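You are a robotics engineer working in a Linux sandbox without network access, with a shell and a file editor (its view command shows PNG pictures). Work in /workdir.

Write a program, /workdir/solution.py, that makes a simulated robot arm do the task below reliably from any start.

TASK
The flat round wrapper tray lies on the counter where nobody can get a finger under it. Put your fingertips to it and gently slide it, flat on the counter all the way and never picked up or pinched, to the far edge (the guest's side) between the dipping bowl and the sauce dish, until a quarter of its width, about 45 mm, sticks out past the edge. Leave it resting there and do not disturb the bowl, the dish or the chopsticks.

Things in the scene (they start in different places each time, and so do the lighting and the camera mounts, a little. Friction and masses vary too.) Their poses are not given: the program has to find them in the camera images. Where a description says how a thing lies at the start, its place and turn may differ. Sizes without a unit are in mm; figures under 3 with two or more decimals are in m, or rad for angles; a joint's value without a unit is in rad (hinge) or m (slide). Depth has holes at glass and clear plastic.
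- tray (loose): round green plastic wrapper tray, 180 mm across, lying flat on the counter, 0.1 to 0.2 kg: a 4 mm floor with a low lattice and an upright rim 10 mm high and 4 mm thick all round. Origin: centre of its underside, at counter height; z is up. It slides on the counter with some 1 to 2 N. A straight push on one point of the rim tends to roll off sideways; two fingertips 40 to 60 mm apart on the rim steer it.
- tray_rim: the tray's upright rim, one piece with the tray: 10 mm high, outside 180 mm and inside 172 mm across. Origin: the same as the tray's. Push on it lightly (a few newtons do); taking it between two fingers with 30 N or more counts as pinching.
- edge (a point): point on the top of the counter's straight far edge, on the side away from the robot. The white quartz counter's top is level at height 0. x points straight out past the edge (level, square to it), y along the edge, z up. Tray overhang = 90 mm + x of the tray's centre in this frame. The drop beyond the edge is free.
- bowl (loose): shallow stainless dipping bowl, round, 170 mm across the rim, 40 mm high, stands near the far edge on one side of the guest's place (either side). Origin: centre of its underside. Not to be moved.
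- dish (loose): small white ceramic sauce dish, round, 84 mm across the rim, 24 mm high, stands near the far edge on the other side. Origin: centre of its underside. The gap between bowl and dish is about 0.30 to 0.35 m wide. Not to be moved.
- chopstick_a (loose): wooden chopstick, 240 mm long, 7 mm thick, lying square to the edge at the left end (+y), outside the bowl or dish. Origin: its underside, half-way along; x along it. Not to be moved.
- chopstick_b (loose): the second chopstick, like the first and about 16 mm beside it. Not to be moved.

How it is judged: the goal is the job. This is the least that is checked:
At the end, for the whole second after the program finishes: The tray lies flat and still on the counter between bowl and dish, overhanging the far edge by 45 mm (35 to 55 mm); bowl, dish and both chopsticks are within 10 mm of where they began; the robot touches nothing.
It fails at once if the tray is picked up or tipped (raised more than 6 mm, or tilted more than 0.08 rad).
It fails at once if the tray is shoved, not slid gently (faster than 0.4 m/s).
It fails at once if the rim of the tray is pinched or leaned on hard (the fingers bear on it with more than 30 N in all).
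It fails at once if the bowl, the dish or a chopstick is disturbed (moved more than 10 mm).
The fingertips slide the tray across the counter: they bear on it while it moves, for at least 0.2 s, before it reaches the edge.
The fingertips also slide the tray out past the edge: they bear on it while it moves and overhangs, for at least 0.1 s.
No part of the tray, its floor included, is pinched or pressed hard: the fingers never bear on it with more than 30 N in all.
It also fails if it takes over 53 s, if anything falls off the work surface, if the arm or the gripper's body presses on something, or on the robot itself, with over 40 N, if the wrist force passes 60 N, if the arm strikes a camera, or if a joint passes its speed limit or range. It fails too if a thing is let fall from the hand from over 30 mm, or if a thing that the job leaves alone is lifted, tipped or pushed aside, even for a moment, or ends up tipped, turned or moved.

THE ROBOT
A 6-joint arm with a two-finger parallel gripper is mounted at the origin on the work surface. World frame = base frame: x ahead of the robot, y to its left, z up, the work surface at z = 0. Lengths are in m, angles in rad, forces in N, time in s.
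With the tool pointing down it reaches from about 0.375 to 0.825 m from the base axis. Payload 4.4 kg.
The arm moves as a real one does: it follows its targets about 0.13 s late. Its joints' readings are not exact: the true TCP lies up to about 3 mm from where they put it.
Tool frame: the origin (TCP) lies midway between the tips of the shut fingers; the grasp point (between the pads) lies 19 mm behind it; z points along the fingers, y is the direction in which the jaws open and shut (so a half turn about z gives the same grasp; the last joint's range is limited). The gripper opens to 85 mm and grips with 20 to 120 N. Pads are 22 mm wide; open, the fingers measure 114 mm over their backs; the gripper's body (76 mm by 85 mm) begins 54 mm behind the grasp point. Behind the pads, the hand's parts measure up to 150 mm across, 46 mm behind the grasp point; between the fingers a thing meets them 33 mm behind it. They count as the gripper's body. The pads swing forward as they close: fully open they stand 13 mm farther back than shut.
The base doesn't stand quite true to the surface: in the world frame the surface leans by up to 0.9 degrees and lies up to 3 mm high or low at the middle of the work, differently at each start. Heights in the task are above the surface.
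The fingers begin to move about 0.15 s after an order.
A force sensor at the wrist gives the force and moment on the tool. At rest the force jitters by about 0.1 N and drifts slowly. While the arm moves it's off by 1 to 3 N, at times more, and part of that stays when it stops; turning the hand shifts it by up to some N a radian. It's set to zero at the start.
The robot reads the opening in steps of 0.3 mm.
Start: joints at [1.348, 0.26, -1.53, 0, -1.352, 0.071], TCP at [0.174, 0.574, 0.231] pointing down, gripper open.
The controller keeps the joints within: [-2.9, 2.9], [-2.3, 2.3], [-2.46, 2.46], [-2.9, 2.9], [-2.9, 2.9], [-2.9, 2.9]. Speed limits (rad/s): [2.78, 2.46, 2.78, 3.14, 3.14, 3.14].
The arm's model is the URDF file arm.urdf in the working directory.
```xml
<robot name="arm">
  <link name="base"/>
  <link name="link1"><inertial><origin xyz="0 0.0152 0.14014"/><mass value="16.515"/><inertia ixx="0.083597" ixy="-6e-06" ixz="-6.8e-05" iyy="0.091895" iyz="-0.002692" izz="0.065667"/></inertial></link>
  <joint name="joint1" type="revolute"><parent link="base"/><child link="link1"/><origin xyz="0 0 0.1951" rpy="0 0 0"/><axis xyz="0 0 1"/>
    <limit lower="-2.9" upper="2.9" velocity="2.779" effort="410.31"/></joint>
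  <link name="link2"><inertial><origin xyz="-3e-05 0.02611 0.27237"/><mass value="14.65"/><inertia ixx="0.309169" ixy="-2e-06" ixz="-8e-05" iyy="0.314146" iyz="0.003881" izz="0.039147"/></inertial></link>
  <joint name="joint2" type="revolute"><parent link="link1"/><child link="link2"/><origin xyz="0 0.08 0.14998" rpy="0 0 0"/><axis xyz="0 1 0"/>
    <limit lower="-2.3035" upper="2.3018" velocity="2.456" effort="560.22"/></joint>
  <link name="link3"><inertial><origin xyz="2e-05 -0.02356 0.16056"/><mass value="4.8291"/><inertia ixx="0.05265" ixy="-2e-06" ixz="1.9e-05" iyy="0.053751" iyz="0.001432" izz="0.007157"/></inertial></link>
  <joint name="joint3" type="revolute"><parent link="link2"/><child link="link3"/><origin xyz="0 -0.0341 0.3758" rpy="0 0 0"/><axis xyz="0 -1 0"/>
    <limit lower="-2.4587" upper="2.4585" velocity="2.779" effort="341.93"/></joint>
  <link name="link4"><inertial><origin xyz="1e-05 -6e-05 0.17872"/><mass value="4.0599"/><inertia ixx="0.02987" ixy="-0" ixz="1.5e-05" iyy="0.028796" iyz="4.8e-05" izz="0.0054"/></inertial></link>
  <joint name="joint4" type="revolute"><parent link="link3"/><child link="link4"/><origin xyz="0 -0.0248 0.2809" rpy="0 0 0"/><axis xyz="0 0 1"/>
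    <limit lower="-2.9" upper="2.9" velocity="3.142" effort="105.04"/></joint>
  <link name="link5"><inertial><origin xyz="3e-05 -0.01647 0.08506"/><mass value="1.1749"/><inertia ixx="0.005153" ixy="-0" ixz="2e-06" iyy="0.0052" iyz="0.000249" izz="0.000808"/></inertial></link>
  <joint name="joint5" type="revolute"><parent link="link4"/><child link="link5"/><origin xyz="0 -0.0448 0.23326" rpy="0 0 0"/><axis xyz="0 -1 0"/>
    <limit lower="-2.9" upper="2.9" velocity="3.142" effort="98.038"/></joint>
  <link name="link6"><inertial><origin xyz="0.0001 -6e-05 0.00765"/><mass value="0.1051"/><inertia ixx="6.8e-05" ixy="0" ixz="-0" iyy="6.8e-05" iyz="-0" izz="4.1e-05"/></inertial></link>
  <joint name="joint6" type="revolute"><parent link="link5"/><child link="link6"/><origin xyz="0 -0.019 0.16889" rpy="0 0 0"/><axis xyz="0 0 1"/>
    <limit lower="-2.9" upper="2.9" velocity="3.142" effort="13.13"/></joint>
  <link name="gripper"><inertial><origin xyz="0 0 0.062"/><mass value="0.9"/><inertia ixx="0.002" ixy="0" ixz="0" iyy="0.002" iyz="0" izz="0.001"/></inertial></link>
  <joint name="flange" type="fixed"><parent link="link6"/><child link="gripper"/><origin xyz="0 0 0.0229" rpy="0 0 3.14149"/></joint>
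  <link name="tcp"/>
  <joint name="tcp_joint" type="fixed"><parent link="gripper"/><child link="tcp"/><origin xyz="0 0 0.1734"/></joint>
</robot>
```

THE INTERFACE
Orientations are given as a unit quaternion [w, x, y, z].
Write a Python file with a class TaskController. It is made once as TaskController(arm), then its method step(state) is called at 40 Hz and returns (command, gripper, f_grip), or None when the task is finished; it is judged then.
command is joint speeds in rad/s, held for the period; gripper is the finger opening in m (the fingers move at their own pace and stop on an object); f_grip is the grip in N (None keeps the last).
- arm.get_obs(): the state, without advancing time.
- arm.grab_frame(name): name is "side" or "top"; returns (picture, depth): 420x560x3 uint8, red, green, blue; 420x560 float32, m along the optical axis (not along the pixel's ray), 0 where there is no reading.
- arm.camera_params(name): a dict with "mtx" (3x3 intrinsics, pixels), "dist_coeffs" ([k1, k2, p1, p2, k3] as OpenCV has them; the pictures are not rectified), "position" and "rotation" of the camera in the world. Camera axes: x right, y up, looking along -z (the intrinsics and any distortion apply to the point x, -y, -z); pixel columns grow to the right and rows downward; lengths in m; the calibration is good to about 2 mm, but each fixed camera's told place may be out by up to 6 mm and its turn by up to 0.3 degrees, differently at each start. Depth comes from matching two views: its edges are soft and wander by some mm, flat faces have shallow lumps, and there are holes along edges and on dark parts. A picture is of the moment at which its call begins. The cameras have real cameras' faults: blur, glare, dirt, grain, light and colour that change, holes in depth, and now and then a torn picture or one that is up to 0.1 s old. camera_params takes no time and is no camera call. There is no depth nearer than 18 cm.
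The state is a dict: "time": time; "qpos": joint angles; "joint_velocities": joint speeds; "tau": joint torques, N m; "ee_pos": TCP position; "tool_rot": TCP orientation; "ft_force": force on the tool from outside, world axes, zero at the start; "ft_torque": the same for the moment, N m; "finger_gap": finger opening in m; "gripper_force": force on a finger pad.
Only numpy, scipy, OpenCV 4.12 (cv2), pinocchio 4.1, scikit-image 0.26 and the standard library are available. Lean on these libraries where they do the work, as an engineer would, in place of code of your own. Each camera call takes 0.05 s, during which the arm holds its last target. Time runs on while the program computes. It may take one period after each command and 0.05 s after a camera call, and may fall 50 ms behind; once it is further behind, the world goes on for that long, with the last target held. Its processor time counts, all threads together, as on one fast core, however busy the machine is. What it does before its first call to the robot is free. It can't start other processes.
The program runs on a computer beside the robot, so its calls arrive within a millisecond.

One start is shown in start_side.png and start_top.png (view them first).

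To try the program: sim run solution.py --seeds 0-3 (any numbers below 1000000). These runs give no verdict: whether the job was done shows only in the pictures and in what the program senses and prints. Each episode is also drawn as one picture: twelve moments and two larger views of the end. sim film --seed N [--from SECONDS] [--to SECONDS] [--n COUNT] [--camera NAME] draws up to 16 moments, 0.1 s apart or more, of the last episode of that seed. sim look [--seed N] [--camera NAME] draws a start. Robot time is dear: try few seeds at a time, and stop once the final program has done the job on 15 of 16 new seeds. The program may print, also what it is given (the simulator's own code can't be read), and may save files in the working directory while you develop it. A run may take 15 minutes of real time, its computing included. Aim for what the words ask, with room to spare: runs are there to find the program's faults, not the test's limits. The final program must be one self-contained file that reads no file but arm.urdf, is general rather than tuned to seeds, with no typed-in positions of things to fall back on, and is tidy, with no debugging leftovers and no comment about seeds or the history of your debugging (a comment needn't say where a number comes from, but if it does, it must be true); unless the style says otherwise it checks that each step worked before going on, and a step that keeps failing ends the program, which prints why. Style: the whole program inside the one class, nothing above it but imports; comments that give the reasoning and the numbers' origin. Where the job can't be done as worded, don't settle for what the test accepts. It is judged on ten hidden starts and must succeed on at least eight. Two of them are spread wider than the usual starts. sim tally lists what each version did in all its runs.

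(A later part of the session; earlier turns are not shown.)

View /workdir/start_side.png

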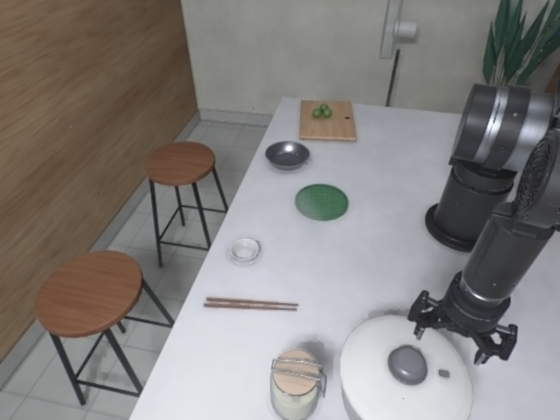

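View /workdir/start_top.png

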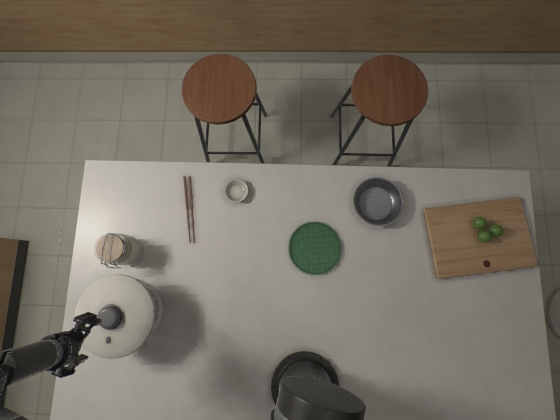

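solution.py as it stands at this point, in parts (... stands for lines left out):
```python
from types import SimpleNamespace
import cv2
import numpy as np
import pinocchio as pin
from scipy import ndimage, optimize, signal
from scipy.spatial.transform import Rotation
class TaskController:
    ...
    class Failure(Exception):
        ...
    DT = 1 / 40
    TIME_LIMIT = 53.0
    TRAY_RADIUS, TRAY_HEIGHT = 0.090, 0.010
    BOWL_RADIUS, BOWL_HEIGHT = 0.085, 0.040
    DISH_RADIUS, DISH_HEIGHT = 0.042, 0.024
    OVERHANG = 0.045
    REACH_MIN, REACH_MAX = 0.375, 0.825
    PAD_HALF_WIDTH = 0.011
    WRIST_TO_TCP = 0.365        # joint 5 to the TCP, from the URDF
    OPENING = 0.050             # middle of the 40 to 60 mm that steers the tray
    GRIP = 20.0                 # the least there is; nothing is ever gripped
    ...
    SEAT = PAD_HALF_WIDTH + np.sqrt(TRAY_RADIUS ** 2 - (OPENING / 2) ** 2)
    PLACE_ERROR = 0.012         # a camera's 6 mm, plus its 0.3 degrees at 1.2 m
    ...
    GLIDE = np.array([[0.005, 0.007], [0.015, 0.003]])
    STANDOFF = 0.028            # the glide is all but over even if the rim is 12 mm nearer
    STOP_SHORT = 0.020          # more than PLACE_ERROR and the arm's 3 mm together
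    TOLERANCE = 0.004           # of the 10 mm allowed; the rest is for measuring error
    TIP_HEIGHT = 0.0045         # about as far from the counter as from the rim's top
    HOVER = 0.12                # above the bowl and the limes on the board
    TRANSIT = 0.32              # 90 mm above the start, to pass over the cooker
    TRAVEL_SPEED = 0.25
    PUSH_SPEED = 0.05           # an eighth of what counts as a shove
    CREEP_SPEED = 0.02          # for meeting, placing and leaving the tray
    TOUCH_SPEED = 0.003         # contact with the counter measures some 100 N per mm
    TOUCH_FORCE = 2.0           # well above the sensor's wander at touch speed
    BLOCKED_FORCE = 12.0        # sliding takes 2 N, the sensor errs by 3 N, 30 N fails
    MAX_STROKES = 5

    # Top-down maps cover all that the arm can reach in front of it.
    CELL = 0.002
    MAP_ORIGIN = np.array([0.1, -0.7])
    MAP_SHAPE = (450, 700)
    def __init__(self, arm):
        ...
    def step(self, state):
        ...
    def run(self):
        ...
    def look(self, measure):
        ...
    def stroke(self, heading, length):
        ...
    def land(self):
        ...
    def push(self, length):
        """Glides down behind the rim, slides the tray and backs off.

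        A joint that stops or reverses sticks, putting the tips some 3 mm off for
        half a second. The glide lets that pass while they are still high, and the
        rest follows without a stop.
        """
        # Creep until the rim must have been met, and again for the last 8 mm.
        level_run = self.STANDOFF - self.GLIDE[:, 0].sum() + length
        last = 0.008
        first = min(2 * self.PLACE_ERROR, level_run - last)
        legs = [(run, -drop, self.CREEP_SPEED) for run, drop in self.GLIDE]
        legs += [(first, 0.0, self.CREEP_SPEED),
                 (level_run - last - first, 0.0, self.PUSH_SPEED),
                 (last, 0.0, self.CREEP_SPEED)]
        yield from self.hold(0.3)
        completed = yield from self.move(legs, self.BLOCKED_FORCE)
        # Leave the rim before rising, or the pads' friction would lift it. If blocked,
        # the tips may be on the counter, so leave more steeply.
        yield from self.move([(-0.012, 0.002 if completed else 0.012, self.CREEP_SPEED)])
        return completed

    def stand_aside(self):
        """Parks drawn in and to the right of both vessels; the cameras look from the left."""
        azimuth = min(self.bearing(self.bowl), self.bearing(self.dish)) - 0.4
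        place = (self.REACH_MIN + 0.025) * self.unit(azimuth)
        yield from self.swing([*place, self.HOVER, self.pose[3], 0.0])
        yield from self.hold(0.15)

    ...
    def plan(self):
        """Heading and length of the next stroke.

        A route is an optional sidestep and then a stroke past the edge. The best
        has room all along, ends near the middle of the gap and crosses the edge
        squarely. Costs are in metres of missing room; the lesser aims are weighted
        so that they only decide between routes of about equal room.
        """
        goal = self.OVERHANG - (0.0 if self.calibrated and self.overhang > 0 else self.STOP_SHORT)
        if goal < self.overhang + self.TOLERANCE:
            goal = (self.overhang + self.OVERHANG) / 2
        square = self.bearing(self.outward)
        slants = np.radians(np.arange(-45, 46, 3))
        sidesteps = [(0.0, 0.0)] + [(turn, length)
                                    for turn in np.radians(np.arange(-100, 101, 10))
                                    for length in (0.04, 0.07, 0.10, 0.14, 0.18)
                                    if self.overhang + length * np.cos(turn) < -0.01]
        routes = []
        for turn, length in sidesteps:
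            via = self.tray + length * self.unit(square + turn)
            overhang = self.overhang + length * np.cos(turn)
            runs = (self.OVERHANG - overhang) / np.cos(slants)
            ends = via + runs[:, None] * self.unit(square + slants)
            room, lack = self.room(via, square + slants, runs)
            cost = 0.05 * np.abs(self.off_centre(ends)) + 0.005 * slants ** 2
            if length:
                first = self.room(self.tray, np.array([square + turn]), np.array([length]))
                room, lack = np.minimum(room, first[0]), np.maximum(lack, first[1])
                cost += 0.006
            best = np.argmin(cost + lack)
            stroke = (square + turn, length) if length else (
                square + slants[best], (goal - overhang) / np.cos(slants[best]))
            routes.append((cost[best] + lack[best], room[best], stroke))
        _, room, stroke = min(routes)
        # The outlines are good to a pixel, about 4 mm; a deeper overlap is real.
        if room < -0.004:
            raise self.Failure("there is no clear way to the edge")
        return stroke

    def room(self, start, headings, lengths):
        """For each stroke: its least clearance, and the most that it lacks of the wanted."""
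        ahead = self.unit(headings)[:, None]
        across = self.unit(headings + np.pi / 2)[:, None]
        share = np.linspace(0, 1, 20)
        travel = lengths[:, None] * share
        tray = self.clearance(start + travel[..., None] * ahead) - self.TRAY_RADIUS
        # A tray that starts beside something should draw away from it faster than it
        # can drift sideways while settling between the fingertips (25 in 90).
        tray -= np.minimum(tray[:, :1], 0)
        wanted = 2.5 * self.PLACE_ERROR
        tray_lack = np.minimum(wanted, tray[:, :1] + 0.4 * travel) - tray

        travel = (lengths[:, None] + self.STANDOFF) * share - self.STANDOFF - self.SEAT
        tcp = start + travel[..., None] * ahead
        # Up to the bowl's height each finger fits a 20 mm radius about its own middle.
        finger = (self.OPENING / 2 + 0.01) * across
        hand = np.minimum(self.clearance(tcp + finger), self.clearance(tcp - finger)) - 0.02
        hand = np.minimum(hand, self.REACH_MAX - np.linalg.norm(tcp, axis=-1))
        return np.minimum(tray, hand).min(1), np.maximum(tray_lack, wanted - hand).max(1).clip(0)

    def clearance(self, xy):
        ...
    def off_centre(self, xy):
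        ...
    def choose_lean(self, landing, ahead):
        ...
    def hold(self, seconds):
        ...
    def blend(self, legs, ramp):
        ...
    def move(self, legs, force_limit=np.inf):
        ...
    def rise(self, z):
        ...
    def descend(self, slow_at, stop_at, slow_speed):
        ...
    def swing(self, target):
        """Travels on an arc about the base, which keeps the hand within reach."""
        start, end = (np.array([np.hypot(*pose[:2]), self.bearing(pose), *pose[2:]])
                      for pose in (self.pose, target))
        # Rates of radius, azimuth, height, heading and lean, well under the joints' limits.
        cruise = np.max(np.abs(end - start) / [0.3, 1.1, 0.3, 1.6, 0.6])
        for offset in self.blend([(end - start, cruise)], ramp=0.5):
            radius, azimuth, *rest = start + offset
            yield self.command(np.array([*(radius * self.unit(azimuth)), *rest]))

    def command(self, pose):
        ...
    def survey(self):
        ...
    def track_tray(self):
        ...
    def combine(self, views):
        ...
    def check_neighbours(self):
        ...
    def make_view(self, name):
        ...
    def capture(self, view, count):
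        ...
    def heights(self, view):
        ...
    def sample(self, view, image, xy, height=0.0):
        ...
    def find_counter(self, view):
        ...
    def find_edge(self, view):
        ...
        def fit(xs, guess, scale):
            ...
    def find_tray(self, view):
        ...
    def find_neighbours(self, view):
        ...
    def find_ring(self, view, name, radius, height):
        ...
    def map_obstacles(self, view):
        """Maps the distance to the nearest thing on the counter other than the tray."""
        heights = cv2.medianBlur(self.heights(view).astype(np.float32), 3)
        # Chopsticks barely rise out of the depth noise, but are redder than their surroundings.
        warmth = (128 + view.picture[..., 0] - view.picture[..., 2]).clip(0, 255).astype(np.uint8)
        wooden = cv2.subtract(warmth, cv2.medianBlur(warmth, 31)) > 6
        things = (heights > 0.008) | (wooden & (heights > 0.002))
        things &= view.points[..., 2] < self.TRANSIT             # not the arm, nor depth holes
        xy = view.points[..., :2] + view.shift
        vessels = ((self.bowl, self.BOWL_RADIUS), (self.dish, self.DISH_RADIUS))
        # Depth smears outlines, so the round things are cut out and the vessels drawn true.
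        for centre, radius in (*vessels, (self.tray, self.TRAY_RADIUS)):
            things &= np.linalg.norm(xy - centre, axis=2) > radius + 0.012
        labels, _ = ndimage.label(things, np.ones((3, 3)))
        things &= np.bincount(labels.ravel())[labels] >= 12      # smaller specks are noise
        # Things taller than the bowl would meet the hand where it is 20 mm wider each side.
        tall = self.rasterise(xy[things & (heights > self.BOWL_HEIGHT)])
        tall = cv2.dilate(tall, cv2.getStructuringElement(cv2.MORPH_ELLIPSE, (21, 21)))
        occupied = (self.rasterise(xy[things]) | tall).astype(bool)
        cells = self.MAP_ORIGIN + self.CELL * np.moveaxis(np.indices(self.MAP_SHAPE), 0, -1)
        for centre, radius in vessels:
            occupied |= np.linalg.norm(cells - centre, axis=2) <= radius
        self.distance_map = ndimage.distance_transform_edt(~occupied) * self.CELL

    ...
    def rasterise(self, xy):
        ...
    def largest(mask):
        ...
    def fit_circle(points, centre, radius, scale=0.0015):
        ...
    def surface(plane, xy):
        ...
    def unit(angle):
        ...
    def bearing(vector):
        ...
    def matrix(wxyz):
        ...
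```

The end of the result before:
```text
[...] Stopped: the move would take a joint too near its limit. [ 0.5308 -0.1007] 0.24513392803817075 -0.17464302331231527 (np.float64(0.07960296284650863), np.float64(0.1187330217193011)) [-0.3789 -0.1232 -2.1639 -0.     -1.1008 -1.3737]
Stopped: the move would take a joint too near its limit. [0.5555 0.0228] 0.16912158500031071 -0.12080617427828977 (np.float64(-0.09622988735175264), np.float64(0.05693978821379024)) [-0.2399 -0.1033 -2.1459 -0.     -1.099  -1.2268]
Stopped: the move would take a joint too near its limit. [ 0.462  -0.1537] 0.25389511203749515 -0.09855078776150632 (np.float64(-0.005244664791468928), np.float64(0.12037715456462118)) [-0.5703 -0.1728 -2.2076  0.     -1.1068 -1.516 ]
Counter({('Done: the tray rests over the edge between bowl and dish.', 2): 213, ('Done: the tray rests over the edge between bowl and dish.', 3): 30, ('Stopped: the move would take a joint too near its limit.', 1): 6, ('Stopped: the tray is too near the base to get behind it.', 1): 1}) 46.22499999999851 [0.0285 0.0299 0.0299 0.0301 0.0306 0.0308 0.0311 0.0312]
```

```bash
cd /workdir; python3 - <<'E'
s=open('solution.py').read()
def R(a,b):
    global s
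    assert s.count(a)==1,a
    s=s.replace(a,b)
R("[0.3, 1.1, 0.3, 1.6, 0.6]","[0.3, 1.0, 0.3, 1.2, 0.6]")
R("heading and lean, well under the joints' limits.","heading and lean. Joint 6 may have to make\n        # azimuth and heading together, which comes to 0.7 of its speed limit.")
R("self.HOVER, self.pose[3], 0.0]","self.HOVER, self.bearing(self.outward), 0.0]")
R("""            overhang = self.overhang + length * np.cos(turn)
""","""            if length and np.linalg.norm(via) < self.REACH_MIN:
                continue                            # the hand could not get behind it there
            overhang = self.overhang + length * np.cos(turn)
""")
R("""        legs = [(run, -drop""","""        # A tray that starts close to the edge is eased up to it over about a second.
        meeting = np.clip(abs(self.overhang) / 1.0, 0.4 * self.CREEP_SPEED, self.CREEP_SPEED)
        legs = [(run, -drop""")
R("(first, 0.0, self.CREEP_SPEED)","(first, 0.0, meeting)")
R("""        goal = self.OVERHANG - (0.0 if self.calibrated and self.overhang > 0 else self.STOP_SHORT)
        if goal < self.overhang + self.TOLERANCE:
            goal = (self.overhang + self.OVERHANG) / 2
""","""        # Only a short stroke with a measured bias goes all the way: there is no pulling back.
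        goal = self.OVERHANG
        if not (self.calibrated and self.overhang > 0):
            goal -= min(self.STOP_SHORT, (self.OVERHANG - self.overhang) / 2)
""")
R("# Things taller than the bowl would meet the hand where it is 20 mm wider each side.","# Things taller than the bowl could meet the hand's wide part: grow them by 20 mm.")
R("# Up to the bowl's height each finger fits a 20 mm radius about its own middle.","# A finger (22 by 15 mm at the pad) is taken as a disc of 20 mm radius.")
R("# contact with the counter measures some 100 N per mm","# the counter is stiff: even this peaks at up to some 15 N")
open('solution.py','w').write(s)
E
python3 syn.py; sed -n 1,275p solution.py; awk 'length>100' solution.py
```

```text
Counter({('Done: the tray rests over the edge between bowl and dish.', 2): 213, ('Done: the tray rests over the edge between bowl and dish.', 3): 37}) 47.29999999999845 [0.0285 0.0299 0.0299 0.0301 0.0306 0.0308 0.0311 0.0312]
from types import SimpleNamespace

import cv2
import numpy as np
import pinocchio as pin
from scipy import ndimage, optimize, signal
from scipy.spatial.transform import Rotation


class TaskController:
    """Slides the tray out over the far edge with two fingertips behind its rim.

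    The job is a series of straight strokes, each followed by a look with the arm
    out of the way. Cameras and arm may disagree by over 10 mm, so the first stroke
    past the edge stops short and the next adds what is measured to be missing.
    Each camera measures the tray against its own view of the edge, which cancels
    its mounting error.

    Units are m, rad, N and s. A hand pose is [x, y, z, heading, lean]. Methods
    that move the arm are generators yielding one joint-speed command per period.
    """

    class Failure(Exception):
        """A step did not work; the message says why."""

    # Given in the task.
    DT = 1 / 40
    TIME_LIMIT = 53.0
    TRAY_RADIUS, TRAY_HEIGHT = 0.090, 0.010
    BOWL_RADIUS, BOWL_HEIGHT = 0.085, 0.040
    DISH_RADIUS, DISH_HEIGHT = 0.042, 0.024
    OVERHANG = 0.045
    REACH_MIN, REACH_MAX = 0.375, 0.825
    PAD_HALF_WIDTH = 0.011
    WRIST_TO_TCP = 0.365        # joint 5 to the TCP, from the URDF

    OPENING = 0.050             # middle of the 40 to 60 mm that steers the tray
    GRIP = 20.0                 # the least there is; nothing is ever gripped
    # TCP to tray centre when the rim rests on the front inner corners of both pads.
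    SEAT = PAD_HALF_WIDTH + np.sqrt(TRAY_RADIUS ** 2 - (OPENING / 2) ** 2)
    PLACE_ERROR = 0.012         # a camera's 6 mm, plus its 0.3 degrees at 1.2 m
    # Run and drop of the two legs, steep then shallow, that lead down to pushing height.
    GLIDE = np.array([[0.005, 0.007], [0.015, 0.003]])
    STANDOFF = 0.028            # the glide is all but over even if the rim is 12 mm nearer
    STOP_SHORT = 0.020          # more than PLACE_ERROR and the arm's 3 mm together
    TOLERANCE = 0.004           # of the 10 mm allowed; the rest is for measuring error
    TIP_HEIGHT = 0.0045         # about as far from the counter as from the rim's top
    HOVER = 0.12                # above the bowl and the limes on the board
    TRANSIT = 0.32              # 90 mm above the start, to pass over the cooker
    TRAVEL_SPEED = 0.25
    PUSH_SPEED = 0.05           # an eighth of what counts as a shove
    CREEP_SPEED = 0.02          # for meeting, placing and leaving the tray
    TOUCH_SPEED = 0.003         # the counter is stiff: even this peaks at up to some 15 N
    TOUCH_FORCE = 2.0           # well above the sensor's wander at touch speed
    BLOCKED_FORCE = 12.0        # sliding takes 2 N, the sensor errs by 3 N, 30 N fails
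    MAX_STROKES = 5

    # Top-down maps cover all that the arm can reach in front of it.
    CELL = 0.002
    MAP_ORIGIN = np.array([0.1, -0.7])
    MAP_SHAPE = (450, 700)

    def __init__(self, arm):
        self.arm = arm
        self.model = pin.buildModelFromUrdf("arm.urdf")
        self.data = self.model.createData()
        self.tcp = self.model.getFrameId("tcp")
        self.views = [self.make_view(name) for name in ("top", "side")]
        self.bias = np.zeros(2)     # the arm's idea of a place minus the cameras'
        self.calibrated = False     # whether a stroke has measured that bias
        self.lean = 0.0
        self.touch_height = None    # TCP above the fitted plane when the tips touch
        self.job = self.run()

    def step(self, state):
        self.state = state
        try:
            return next(self.job), self.OPENING, self.GRIP
        except StopIteration:
            return None
        except self.Failure as reason:
            print(f"Stopped: {reason}.")
            return None

    # ------------------------------------------------------------------ the job

    def run(self):
        self.q = np.array(self.state["qpos"], float)
        tool_x = self.matrix(self.state["tool_rot"])[:, 0]
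        self.pose = np.array([*self.state["ee_pos"], self.bearing(tool_x), 0.0])

        yield from self.look(self.survey)
        yield from self.rise(self.TRANSIT)
        for _ in range(self.MAX_STROKES):
            heading, length = self.plan()
            expected = self.tray + self.bias + length * self.unit(heading)
            completed = yield from self.stroke(heading, length)
            yield from self.stand_aside()
            yield from self.look(self.track_tray)
            print(f"Stroke of {length * 1e3:.0f} mm: overhang {self.overhang * 1e3:.1f} mm.")

            # A tray that stayed on the fingertips shows how arm and cameras differ.
            if completed and np.linalg.norm(expected - self.tray) < 2 * self.PLACE_ERROR:
                self.bias, self.calibrated = expected - self.tray, True
            else:
                print("The tray did not go where it was pushed.")
                self.touch_height = None    # a wrong height is the likeliest cause
            yield from self.look(self.check_neighbours)
            if self.overhang > self.OVERHANG + self.TOLERANCE:
                raise self.Failure("the tray is further out than intended")
            if self.overhang > self.OVERHANG - self.TOLERANCE:
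                if abs(self.off_centre(self.tray)) > self.gap_width / 2:
                    raise self.Failure("the tray is not between the bowl and the dish")
                print("Done: the tray rests over the edge between bowl and dish.")
                return
        raise self.Failure(f"the tray is not in place after {self.MAX_STROKES} strokes")

    def look(self, measure):
        """Runs a camera measurement, with fresh pictures if it fails."""
        for tries_left in (2, 1, 0):
            try:
                return measure()
            except self.Failure:
                if not tries_left:
                    raise
            yield from self.hold(0.2)

    def stroke(self, heading, length):
        """Comes down behind the tray, pushes it and rises. Returns whether it got through."""
        ahead = self.unit(heading)
        landing = self.tray + self.bias - (self.SEAT + self.STANDOFF) * ahead
        self.choose_lean(landing, ahead)
        # Besides the push, a stroke and its look take 10 s, and feeling for the counter 4 s.
        needed = length / self.PUSH_SPEED + (14.0 if self.touch_height is None else 10.0)
        if self.state["time"] + needed > self.TIME_LIMIT:
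            raise self.Failure("no time is left for another stroke")

        yield from self.swing([*landing, self.pose[2], heading, self.lean])
        completed = (yield from self.land()) and (yield from self.push(length))
        if not completed:
            print("The fingers met something unexpected.")
        yield from self.rise(self.HOVER)
        return completed

    def land(self):
        """Goes to the top of the glide. Returns False if something is in the way.

        Neither cameras nor joints give the height well enough for a 10 mm rim, so
        the first landing feels for the counter.
        """
        level = self.surface(self.plane, self.pose[:2])
        clear = self.TIP_HEIGHT + self.GLIDE[:, 1].sum()
        if self.touch_height is not None:
            top = level + self.touch_height + clear
            return (yield from self.descend(top, top, self.CREEP_SPEED))

        doubt = 0.009                               # a camera's 6 mm and the arm's 3 mm
        if (yield from self.descend(level + doubt, level - 1.5 * doubt, self.TOUCH_SPEED)):
            yield from self.rise(self.HOVER)
            raise self.Failure("the fingertips did not find the counter")
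        touched = self.state["ee_pos"][2]
        if touched > level + 1.5 * doubt:
            return False
        self.touch_height = touched - level
        yield from self.rise(touched + clear)
        return True

    def push(self, length):
        """Glides down behind the rim, slides the tray and backs off.

        A joint that stops or reverses sticks, putting the tips some 3 mm off for
        half a second. The glide lets that pass while they are still high, and the
        rest follows without a stop.
        """
        # Creep until the rim must have been met, and again for the last 8 mm.
        level_run = self.STANDOFF - self.GLIDE[:, 0].sum() + length
        last = 0.008
        first = min(2 * self.PLACE_ERROR, level_run - last)
        # A tray that starts close to the edge is eased up to it over about a second.
        meeting = np.clip(abs(self.overhang) / 1.0, 0.4 * self.CREEP_SPEED, self.CREEP_SPEED)
        legs = [(run, -drop, self.CREEP_SPEED) for run, drop in self.GLIDE]
        legs += [(first, 0.0, meeting),
                 (level_run - last - first, 0.0, self.PUSH_SPEED),
                 (last, 0.0, self.CREEP_SPEED)]
        yield from self.hold(0.3)
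        completed = yield from self.move(legs, self.BLOCKED_FORCE)
        # Leave the rim before rising, or the pads' friction would lift it. If blocked,
        # the tips may be on the counter, so leave more steeply.
        yield from self.move([(-0.012, 0.002 if completed else 0.012, self.CREEP_SPEED)])
        return completed

    def stand_aside(self):
        """Parks drawn in and to the right of both vessels; the cameras look from the left."""
        azimuth = min(self.bearing(self.bowl), self.bearing(self.dish)) - 0.4
        place = (self.REACH_MIN + 0.025) * self.unit(azimuth)
        yield from self.swing([*place, self.HOVER, self.bearing(self.outward), 0.0])
        yield from self.hold(0.15)

    # ----------------------------------------------------------------- planning

    def plan(self):
        """Heading and length of the next stroke.

        A route is an optional sidestep and then a stroke past the edge. The best
        has room all along, ends near the middle of the gap and crosses the edge
        squarely. Costs are in metres of missing room; the lesser aims are weighted
        so that they only decide between routes of about equal room.
        """
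        # Only a short stroke with a measured bias goes all the way: there is no pulling back.
        goal = self.OVERHANG
        if not (self.calibrated and self.overhang > 0):
            goal -= min(self.STOP_SHORT, (self.OVERHANG - self.overhang) / 2)
        square = self.bearing(self.outward)
        slants = np.radians(np.arange(-45, 46, 3))
        sidesteps = [(0.0, 0.0)] + [(turn, length)
                                    for turn in np.radians(np.arange(-100, 101, 10))
                                    for length in (0.04, 0.07, 0.10, 0.14, 0.18)
                                    if self.overhang + length * np.cos(turn) < -0.01]
        routes = []
        for turn, length in sidesteps:
            via = self.tray + length * self.unit(square + turn)
            if length and np.linalg.norm(via) < self.REACH_MIN:
                continue                            # the hand could not get behind it there
            overhang = self.overhang + length * np.cos(turn)
            runs = (self.OVERHANG - overhang) / np.cos(slants)
            ends = via + runs[:, None] * self.unit(square + slants)
            room, lack = self.room(via, square + slants, runs)
            cost = 0.05 * np.abs(self.off_centre(ends)) + 0.005 * slants ** 2
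            if length:
                first = self.room(self.tray, np.array([square + turn]), np.array([length]))
                room, lack = np.minimum(room, first[0]), np.maximum(lack, first[1])
                cost += 0.006
            best = np.argmin(cost + lack)
            stroke = (square + turn, length) if length else (
                square + slants[best], (goal - overhang) / np.cos(slants[best]))
            routes.append((cost[best] + lack[best], room[best], stroke))
        _, room, stroke = min(routes)
        # The outlines are good to a pixel, about 4 mm; a deeper overlap is real.
        if room < -0.004:
            raise self.Failure("there is no clear way to the edge")
        return stroke

    def room(self, start, headings, lengths):
        """For each stroke: its least clearance, and the most that it lacks of the wanted."""
        ahead = self.unit(headings)[:, None]
        across = self.unit(headings + np.pi / 2)[:, None]
        share = np.linspace(0, 1, 20)
        travel = lengths[:, None] * share
        tray = self.clearance(start + travel[..., None] * ahead) - self.TRAY_RADIUS
        # A tray that starts beside something should draw away from it faster than it
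        # can drift sideways while settling between the fingertips (25 in 90).
        tray -= np.minimum(tray[:, :1], 0)
        wanted = 2.5 * self.PLACE_ERROR
        tray_lack = np.minimum(wanted, tray[:, :1] + 0.4 * travel) - tray

        travel = (lengths[:, None] + self.STANDOFF) * share - self.STANDOFF - self.SEAT
        tcp = start + travel[..., None] * ahead
        # A finger (22 by 15 mm at the pad) is taken as a disc of 20 mm radius.
        finger = (self.OPENING / 2 + 0.01) * across
        hand = np.minimum(self.clearance(tcp + finger), self.clearance(tcp - finger)) - 0.02
        hand = np.minimum(hand, self.REACH_MAX - np.linalg.norm(tcp, axis=-1))
        return np.minimum(tray, hand).min(1), np.maximum(tray_lack, wanted - hand).max(1).clip(0)

    def clearance(self, xy):
        cells = np.moveaxis((xy - self.MAP_ORIGIN) / self.CELL, -1, 0)
        return ndimage.map_coordinates(self.distance_map, cells, order=1, mode="nearest")

    def off_centre(self, xy):
        """Distance along the edge from the middle of the gap between bowl and dish."""
        return (xy - self.gap_middle) @ [-self.outward[1], self.outward[0]]

    def choose_lean(self, landing, ahead):
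        """Near the base, leaning the hand over the tray keeps the wrist within reach.

        A lean is kept once taken, since changing it changes the tips' height.
            limit = np.interp(speed, [self.TOUCH_SPEED, 0.1], [self.TOUCH_FORCE, self.BLOCKED_FORCE])
        centre = self.MAP_ORIGIN + self.CELL * np.array(np.unravel_index(score.argmax(), score.shape))
```

```bash
cd /workdir; python3 - <<'E'
s=open('solution.py').read()
def R(a,b):
    global s
    assert s.count(a)==1,a
    s=s.replace(a,b)
R("""            if completed and np.linalg.norm(expected - self.tray) < 2 * self.PLACE_ERROR:
""","""            # Once that is known it changes little, so a larger miss means a slip.
            miss = np.linalg.norm(expected - self.tray - self.bias)
            if completed and miss < (2 * self.TOLERANCE if self.calibrated else self.STOP_SHORT):
""")
R("""            limit = np.interp(speed, [self.TOUCH_SPEED, 0.1], [self.TOUCH_FORCE, self.BLOCKED_FORCE])
""","""            limit = np.interp(speed, [self.TOUCH_SPEED, 0.1],
                              [self.TOUCH_FORCE, self.BLOCKED_FORCE])
""")
R("""        centre = self.MAP_ORIGIN + self.CELL * np.array(np.unravel_index(score.argmax(), score.shape))
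""","""        peak = np.unravel_index(score.argmax(), score.shape)
        centre = self.MAP_ORIGIN + self.CELL * np.array(peak)
""")
R("cover all that the arm can reach in front of it.","cover 0.9 by 1.4 m in front of the base.")
open('solution.py','w').write(s)
E
sim run solution.py --seeds 1000-1007
```

```text
seed 1000: ran (29.58 s, 0.16 s of it while the program computed)
  peaks (forces smoothed over 0.04 s; joint_speed as a share of its limit): {'wrist_N': 8.7, 'joint_speed': 0.47}
  printed:
    Stroke of 198 mm: overhang 28.7 mm.
    Stroke of 16 mm: overhang 45.4 mm.
    Done: the tray rests over the edge between bowl and dish.
seed 1001: ran (26.86 s, 0.13 s of it while the program computed)
  peaks (forces smoothed over 0.04 s; joint_speed as a share of its limit): {'wrist_N': 8.95, 'joint_speed': 0.37}
  printed:
    Stroke of 48 mm: overhang 28.5 mm.
    Stroke of 17 mm: overhang 44.2 mm.
    Done: the tray rests over the edge between bowl and dish.
seed 1002: ran (29.72 s, 0.17 s of it while the program computed)
  peaks (forces smoothed over 0.04 s; joint_speed as a share of its limit): {'wrist_N': 4.54, 'joint_speed': 0.36}
  printed:
    Stroke of 246 mm: overhang 31.5 mm.
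    Stroke of 14 mm: overhang 44.7 mm.
    Done: the tray rests over the edge between bowl and dish.
seed 1003: ran (28.66 s, 0.11 s of it while the program computed)
  peaks (forces smoothed over 0.04 s; joint_speed as a share of its limit): {'wrist_N': 13.04, 'joint_speed': 0.36}
  printed:
    Stroke of 126 mm: overhang 26.0 mm.
    Stroke of 19 mm: overhang 45.5 mm.
    Done: the tray rests over the edge between bowl and dish.
seed 1004: ran (46.52 s, 0.24 s of it while the program computed)
  peaks (forces smoothed over 0.04 s; joint_speed as a share of its limit): {'wrist_N': 9.63, 'joint_speed': 0.59}
  printed:
    Stroke of 140 mm: overhang -154.8 mm.
    Stroke of 182 mm: overhang 28.8 mm.
    Stroke of 16 mm: overhang 45.6 mm.
    Done: the tray rests over the edge between bowl and dish.
seed 1005: ran (30.32 s, 0.24 s of it while the program computed)
  peaks (forces smoothed over 0.04 s; joint_speed as a share of its limit): {'wrist_N': 13.1, 'joint_speed': 0.39}
  printed:
    Stroke of 155 mm: overhang 22.8 mm.
    Stroke of 22 mm: overhang 44.1 mm.
    Done: the tray rests over the edge between bowl and dish.
seed 1006: ran (31.57 s, 0.14 s of it while the program computed)
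  peaks (forces smoothed over 0.04 s; joint_speed as a share of its limit): {'wrist_N': 5.76, 'joint_speed': 0.43}
  printed:
    Stroke of 248 mm: overhang 26.5 mm.
    Stroke of 19 mm: overhang 45.2 mm.
    Done: the tray rests over the edge between bowl and dish.
seed 1007: ran (29.27 s, 0.1 s of it while the program computed)
  peaks (forces smoothed over 0.04 s; joint_speed as a share of its limit): {'wrist_N': 6.2, 'joint_speed': 0.36}
  printed:
    Stroke of 140 mm: overhang 25.6 mm.
    Stroke of 20 mm: overhang 44.8 mm.
    Done: the tray rests over the edge between bowl and dish.
seed 1000 drawn, picture: /workdir/pics/film_26_1000.png
seed 1001 drawn, picture: /workdir/pics/film_26_1001.png
seed 1002 drawn, picture: /workdir/pics/film_26_1002.png
seed 1003 drawn, picture: /workdir/pics/film_26_1003.png
seed 1004 drawn, picture: /workdir/pics/film_26_1004.png
seed 1005 drawn, picture: /workdir/pics/film_26_1005.png
seed 1006 drawn, picture: /workdir/pics/film_26_1006.png
seed 1007 drawn, picture: /workdir/pics/film_26_1007.png
8 run
```

```bash
cd /workdir; sim run solution.py --seeds 1008-1015 | grep -v drawn; sim tally; python3 -c "
import cv2,glob,numpy as np
L=[]
for s in range(1000,1016):
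    im=cv2.imread(glob.glob(f'pics/film_*_{s}.png')[0])[770:1030,70:510].copy(); cv2.putText(im,str(s),(5,20),0,.7,(0,255,255),2);L.append(im)
cv2.imwrite('end.png',np.vstack([np.hstack(L[i:i+4]) for i in range(0,16,4)]))"
```

View /workdir/pics/film_26_1004.png

View /workdir/end.png

```text
seed 1008: ran (28.59 s, 0.17 s of it while the program computed)
  peaks (forces smoothed over 0.04 s; joint_speed as a share of its limit): {'wrist_N': 5.48, 'joint_speed': 0.35}
  printed:
    Stroke of 179 mm: overhang 30.1 mm.
    Stroke of 15 mm: overhang 45.0 mm.
    Done: the tray rests over the edge between bowl and dish.
seed 1009: ran (28.96 s, 0.08 s of it while the program computed)
  peaks (forces smoothed over 0.04 s; joint_speed as a share of its limit): {'wrist_N': 9.08, 'joint_speed': 0.36}
  printed:
    Stroke of 122 mm: overhang 25.8 mm.
    Stroke of 19 mm: overhang 45.2 mm.
    Done: the tray rests over the edge between bowl and dish.
seed 1010: ran (28.07 s, 0.14 s of it while the program computed)
  peaks (forces smoothed over 0.04 s; joint_speed as a share of its limit): {'wrist_N': 4.72, 'joint_speed': 0.43}
  printed:
    Stroke of 228 mm: overhang 26.1 mm.
    Stroke of 19 mm: overhang 44.9 mm.
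    Done: the tray rests over the edge between bowl and dish.
seed 1011: ran (28.45 s, 0.17 s of it while the program computed)
  peaks (forces smoothed over 0.04 s; joint_speed as a share of its limit): {'wrist_N': 12.71, 'joint_speed': 0.36}
  printed:
    Stroke of 109 mm: overhang 26.8 mm.
    Stroke of 18 mm: overhang 45.6 mm.
    Done: the tray rests over the edge between bowl and dish.
seed 1012: ran (29.56 s, 0.18 s of it while the program computed)
  peaks (forces smoothed over 0.04 s; joint_speed as a share of its limit): {'wrist_N': 12.18, 'joint_speed': 0.36}
  printed:
    Stroke of 172 mm: overhang 28.2 mm.
    Stroke of 17 mm: overhang 45.0 mm.
    Done: the tray rests over the edge between bowl and dish.
seed 1013: ran (29.31 s, 0.11 s of it while the program computed)
  peaks (forces smoothed over 0.04 s; joint_speed as a share of its limit): {'wrist_N': 12.22, 'joint_speed': 0.36}
  printed:
    Stroke of 127 mm: overhang 24.4 mm.
    Stroke of 21 mm: overhang 45.2 mm.
    Done: the tray rests over the edge between bowl and dish.
seed 1014: ran (40.11 s, 0.23 s of it while the program computed)
  peaks (forces smoothed over 0.04 s; joint_speed as a share of its limit): {'wrist_N': 10.15, 'joint_speed': 0.36}
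  printed:
    Stroke of 100 mm: overhang -93.4 mm.
    Stroke of 119 mm: overhang 25.6 mm.
    Stroke of 19 mm: overhang 44.7 mm.
    Done: the tray rests over the edge between bowl and dish.
seed 1015: ran (29.69 s, 0.09 s of it while the program computed)
  peaks (forces smoothed over 0.04 s; joint_speed as a share of its limit): {'wrist_N': 9.29, 'joint_speed': 0.43}
  printed:
    Stroke of 149 mm: overhang 21.9 mm.
    Stroke of 23 mm: overhang 44.3 mm.
    Done: the tray rests over the edge between bowl and dish.
8 run
version 1, cap.py: 6 runs, on seeds 0-5; peak wrist force 0 N, highest fall 0 mm, largest shift of a thing to be left alone 0 mm
version 2, dbg.py: 3 runs, on seeds 0-2; peak wrist force 61 N, highest fall 0 mm, largest shift of a thing to be left alone 0 mm
version 3, dbg.py: 2 runs, on seeds 0-1; peak wrist force 11 N, highest fall 0 mm, largest shift of a thing to be left alone 0 mm
version 4, dbg.py: 7 runs, on seeds 5,7,9,11,13,22-23; peak wrist force 15 N, highest fall 0 mm, largest shift of a thing to be left alone 0 mm
version 5, solution.py as it stands: 16 runs, on seeds 1000-1015; peak wrist force 13 N, highest fall 0 mm, largest shift of a thing to be left alone 0 mm
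```

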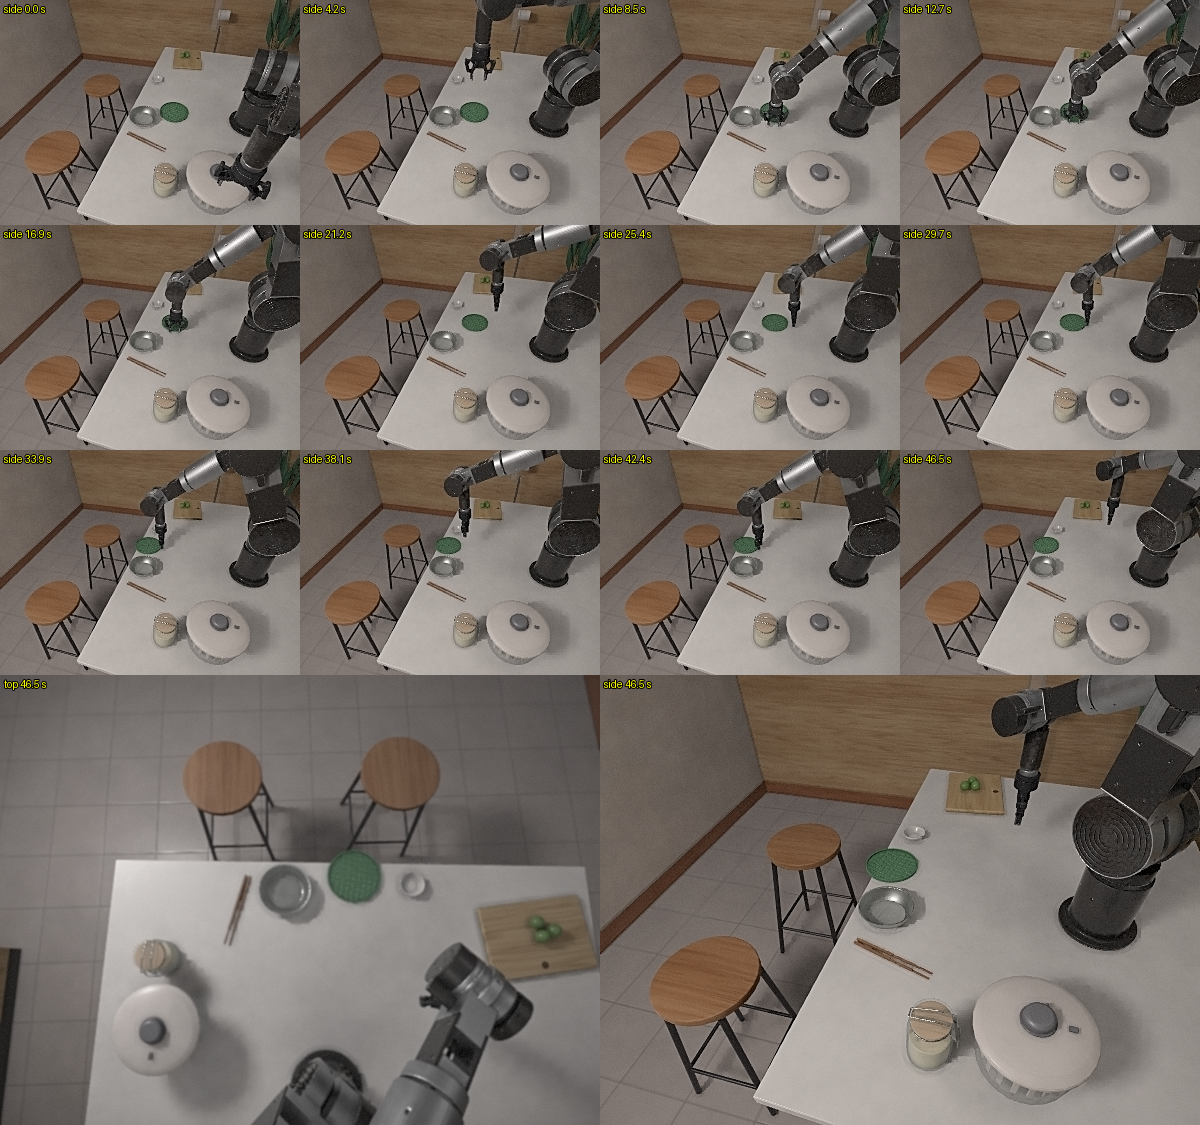

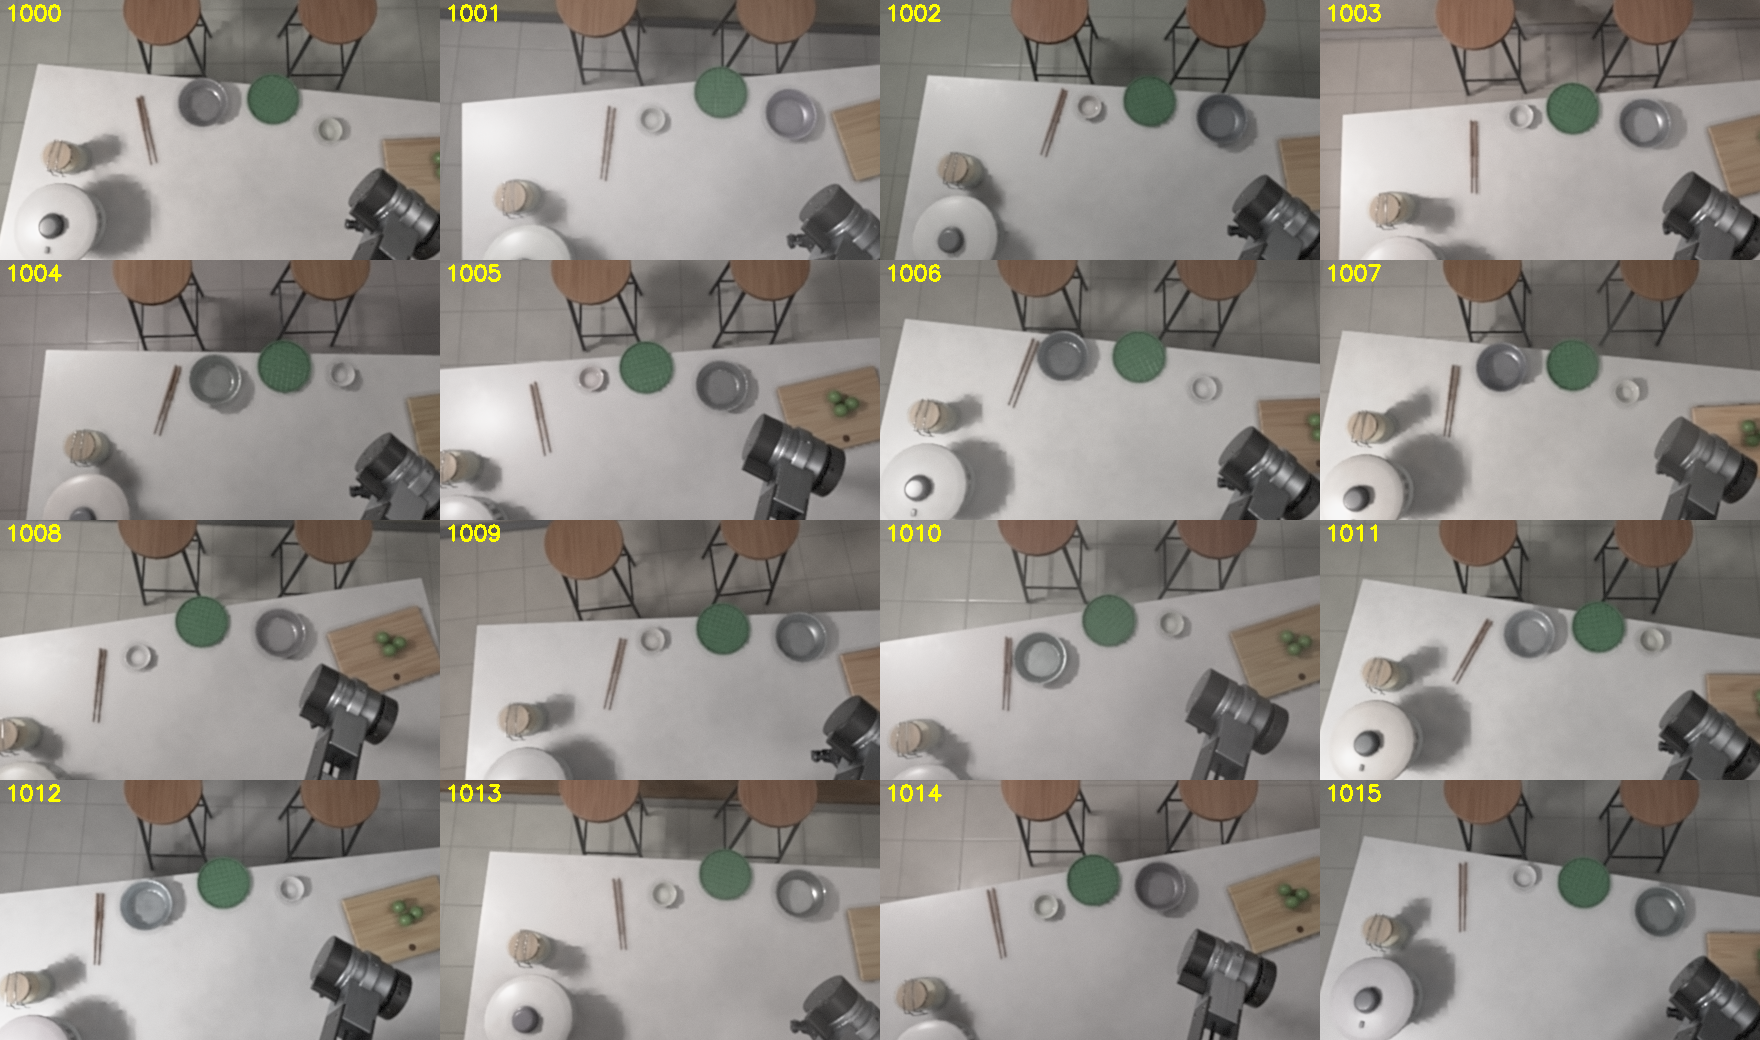

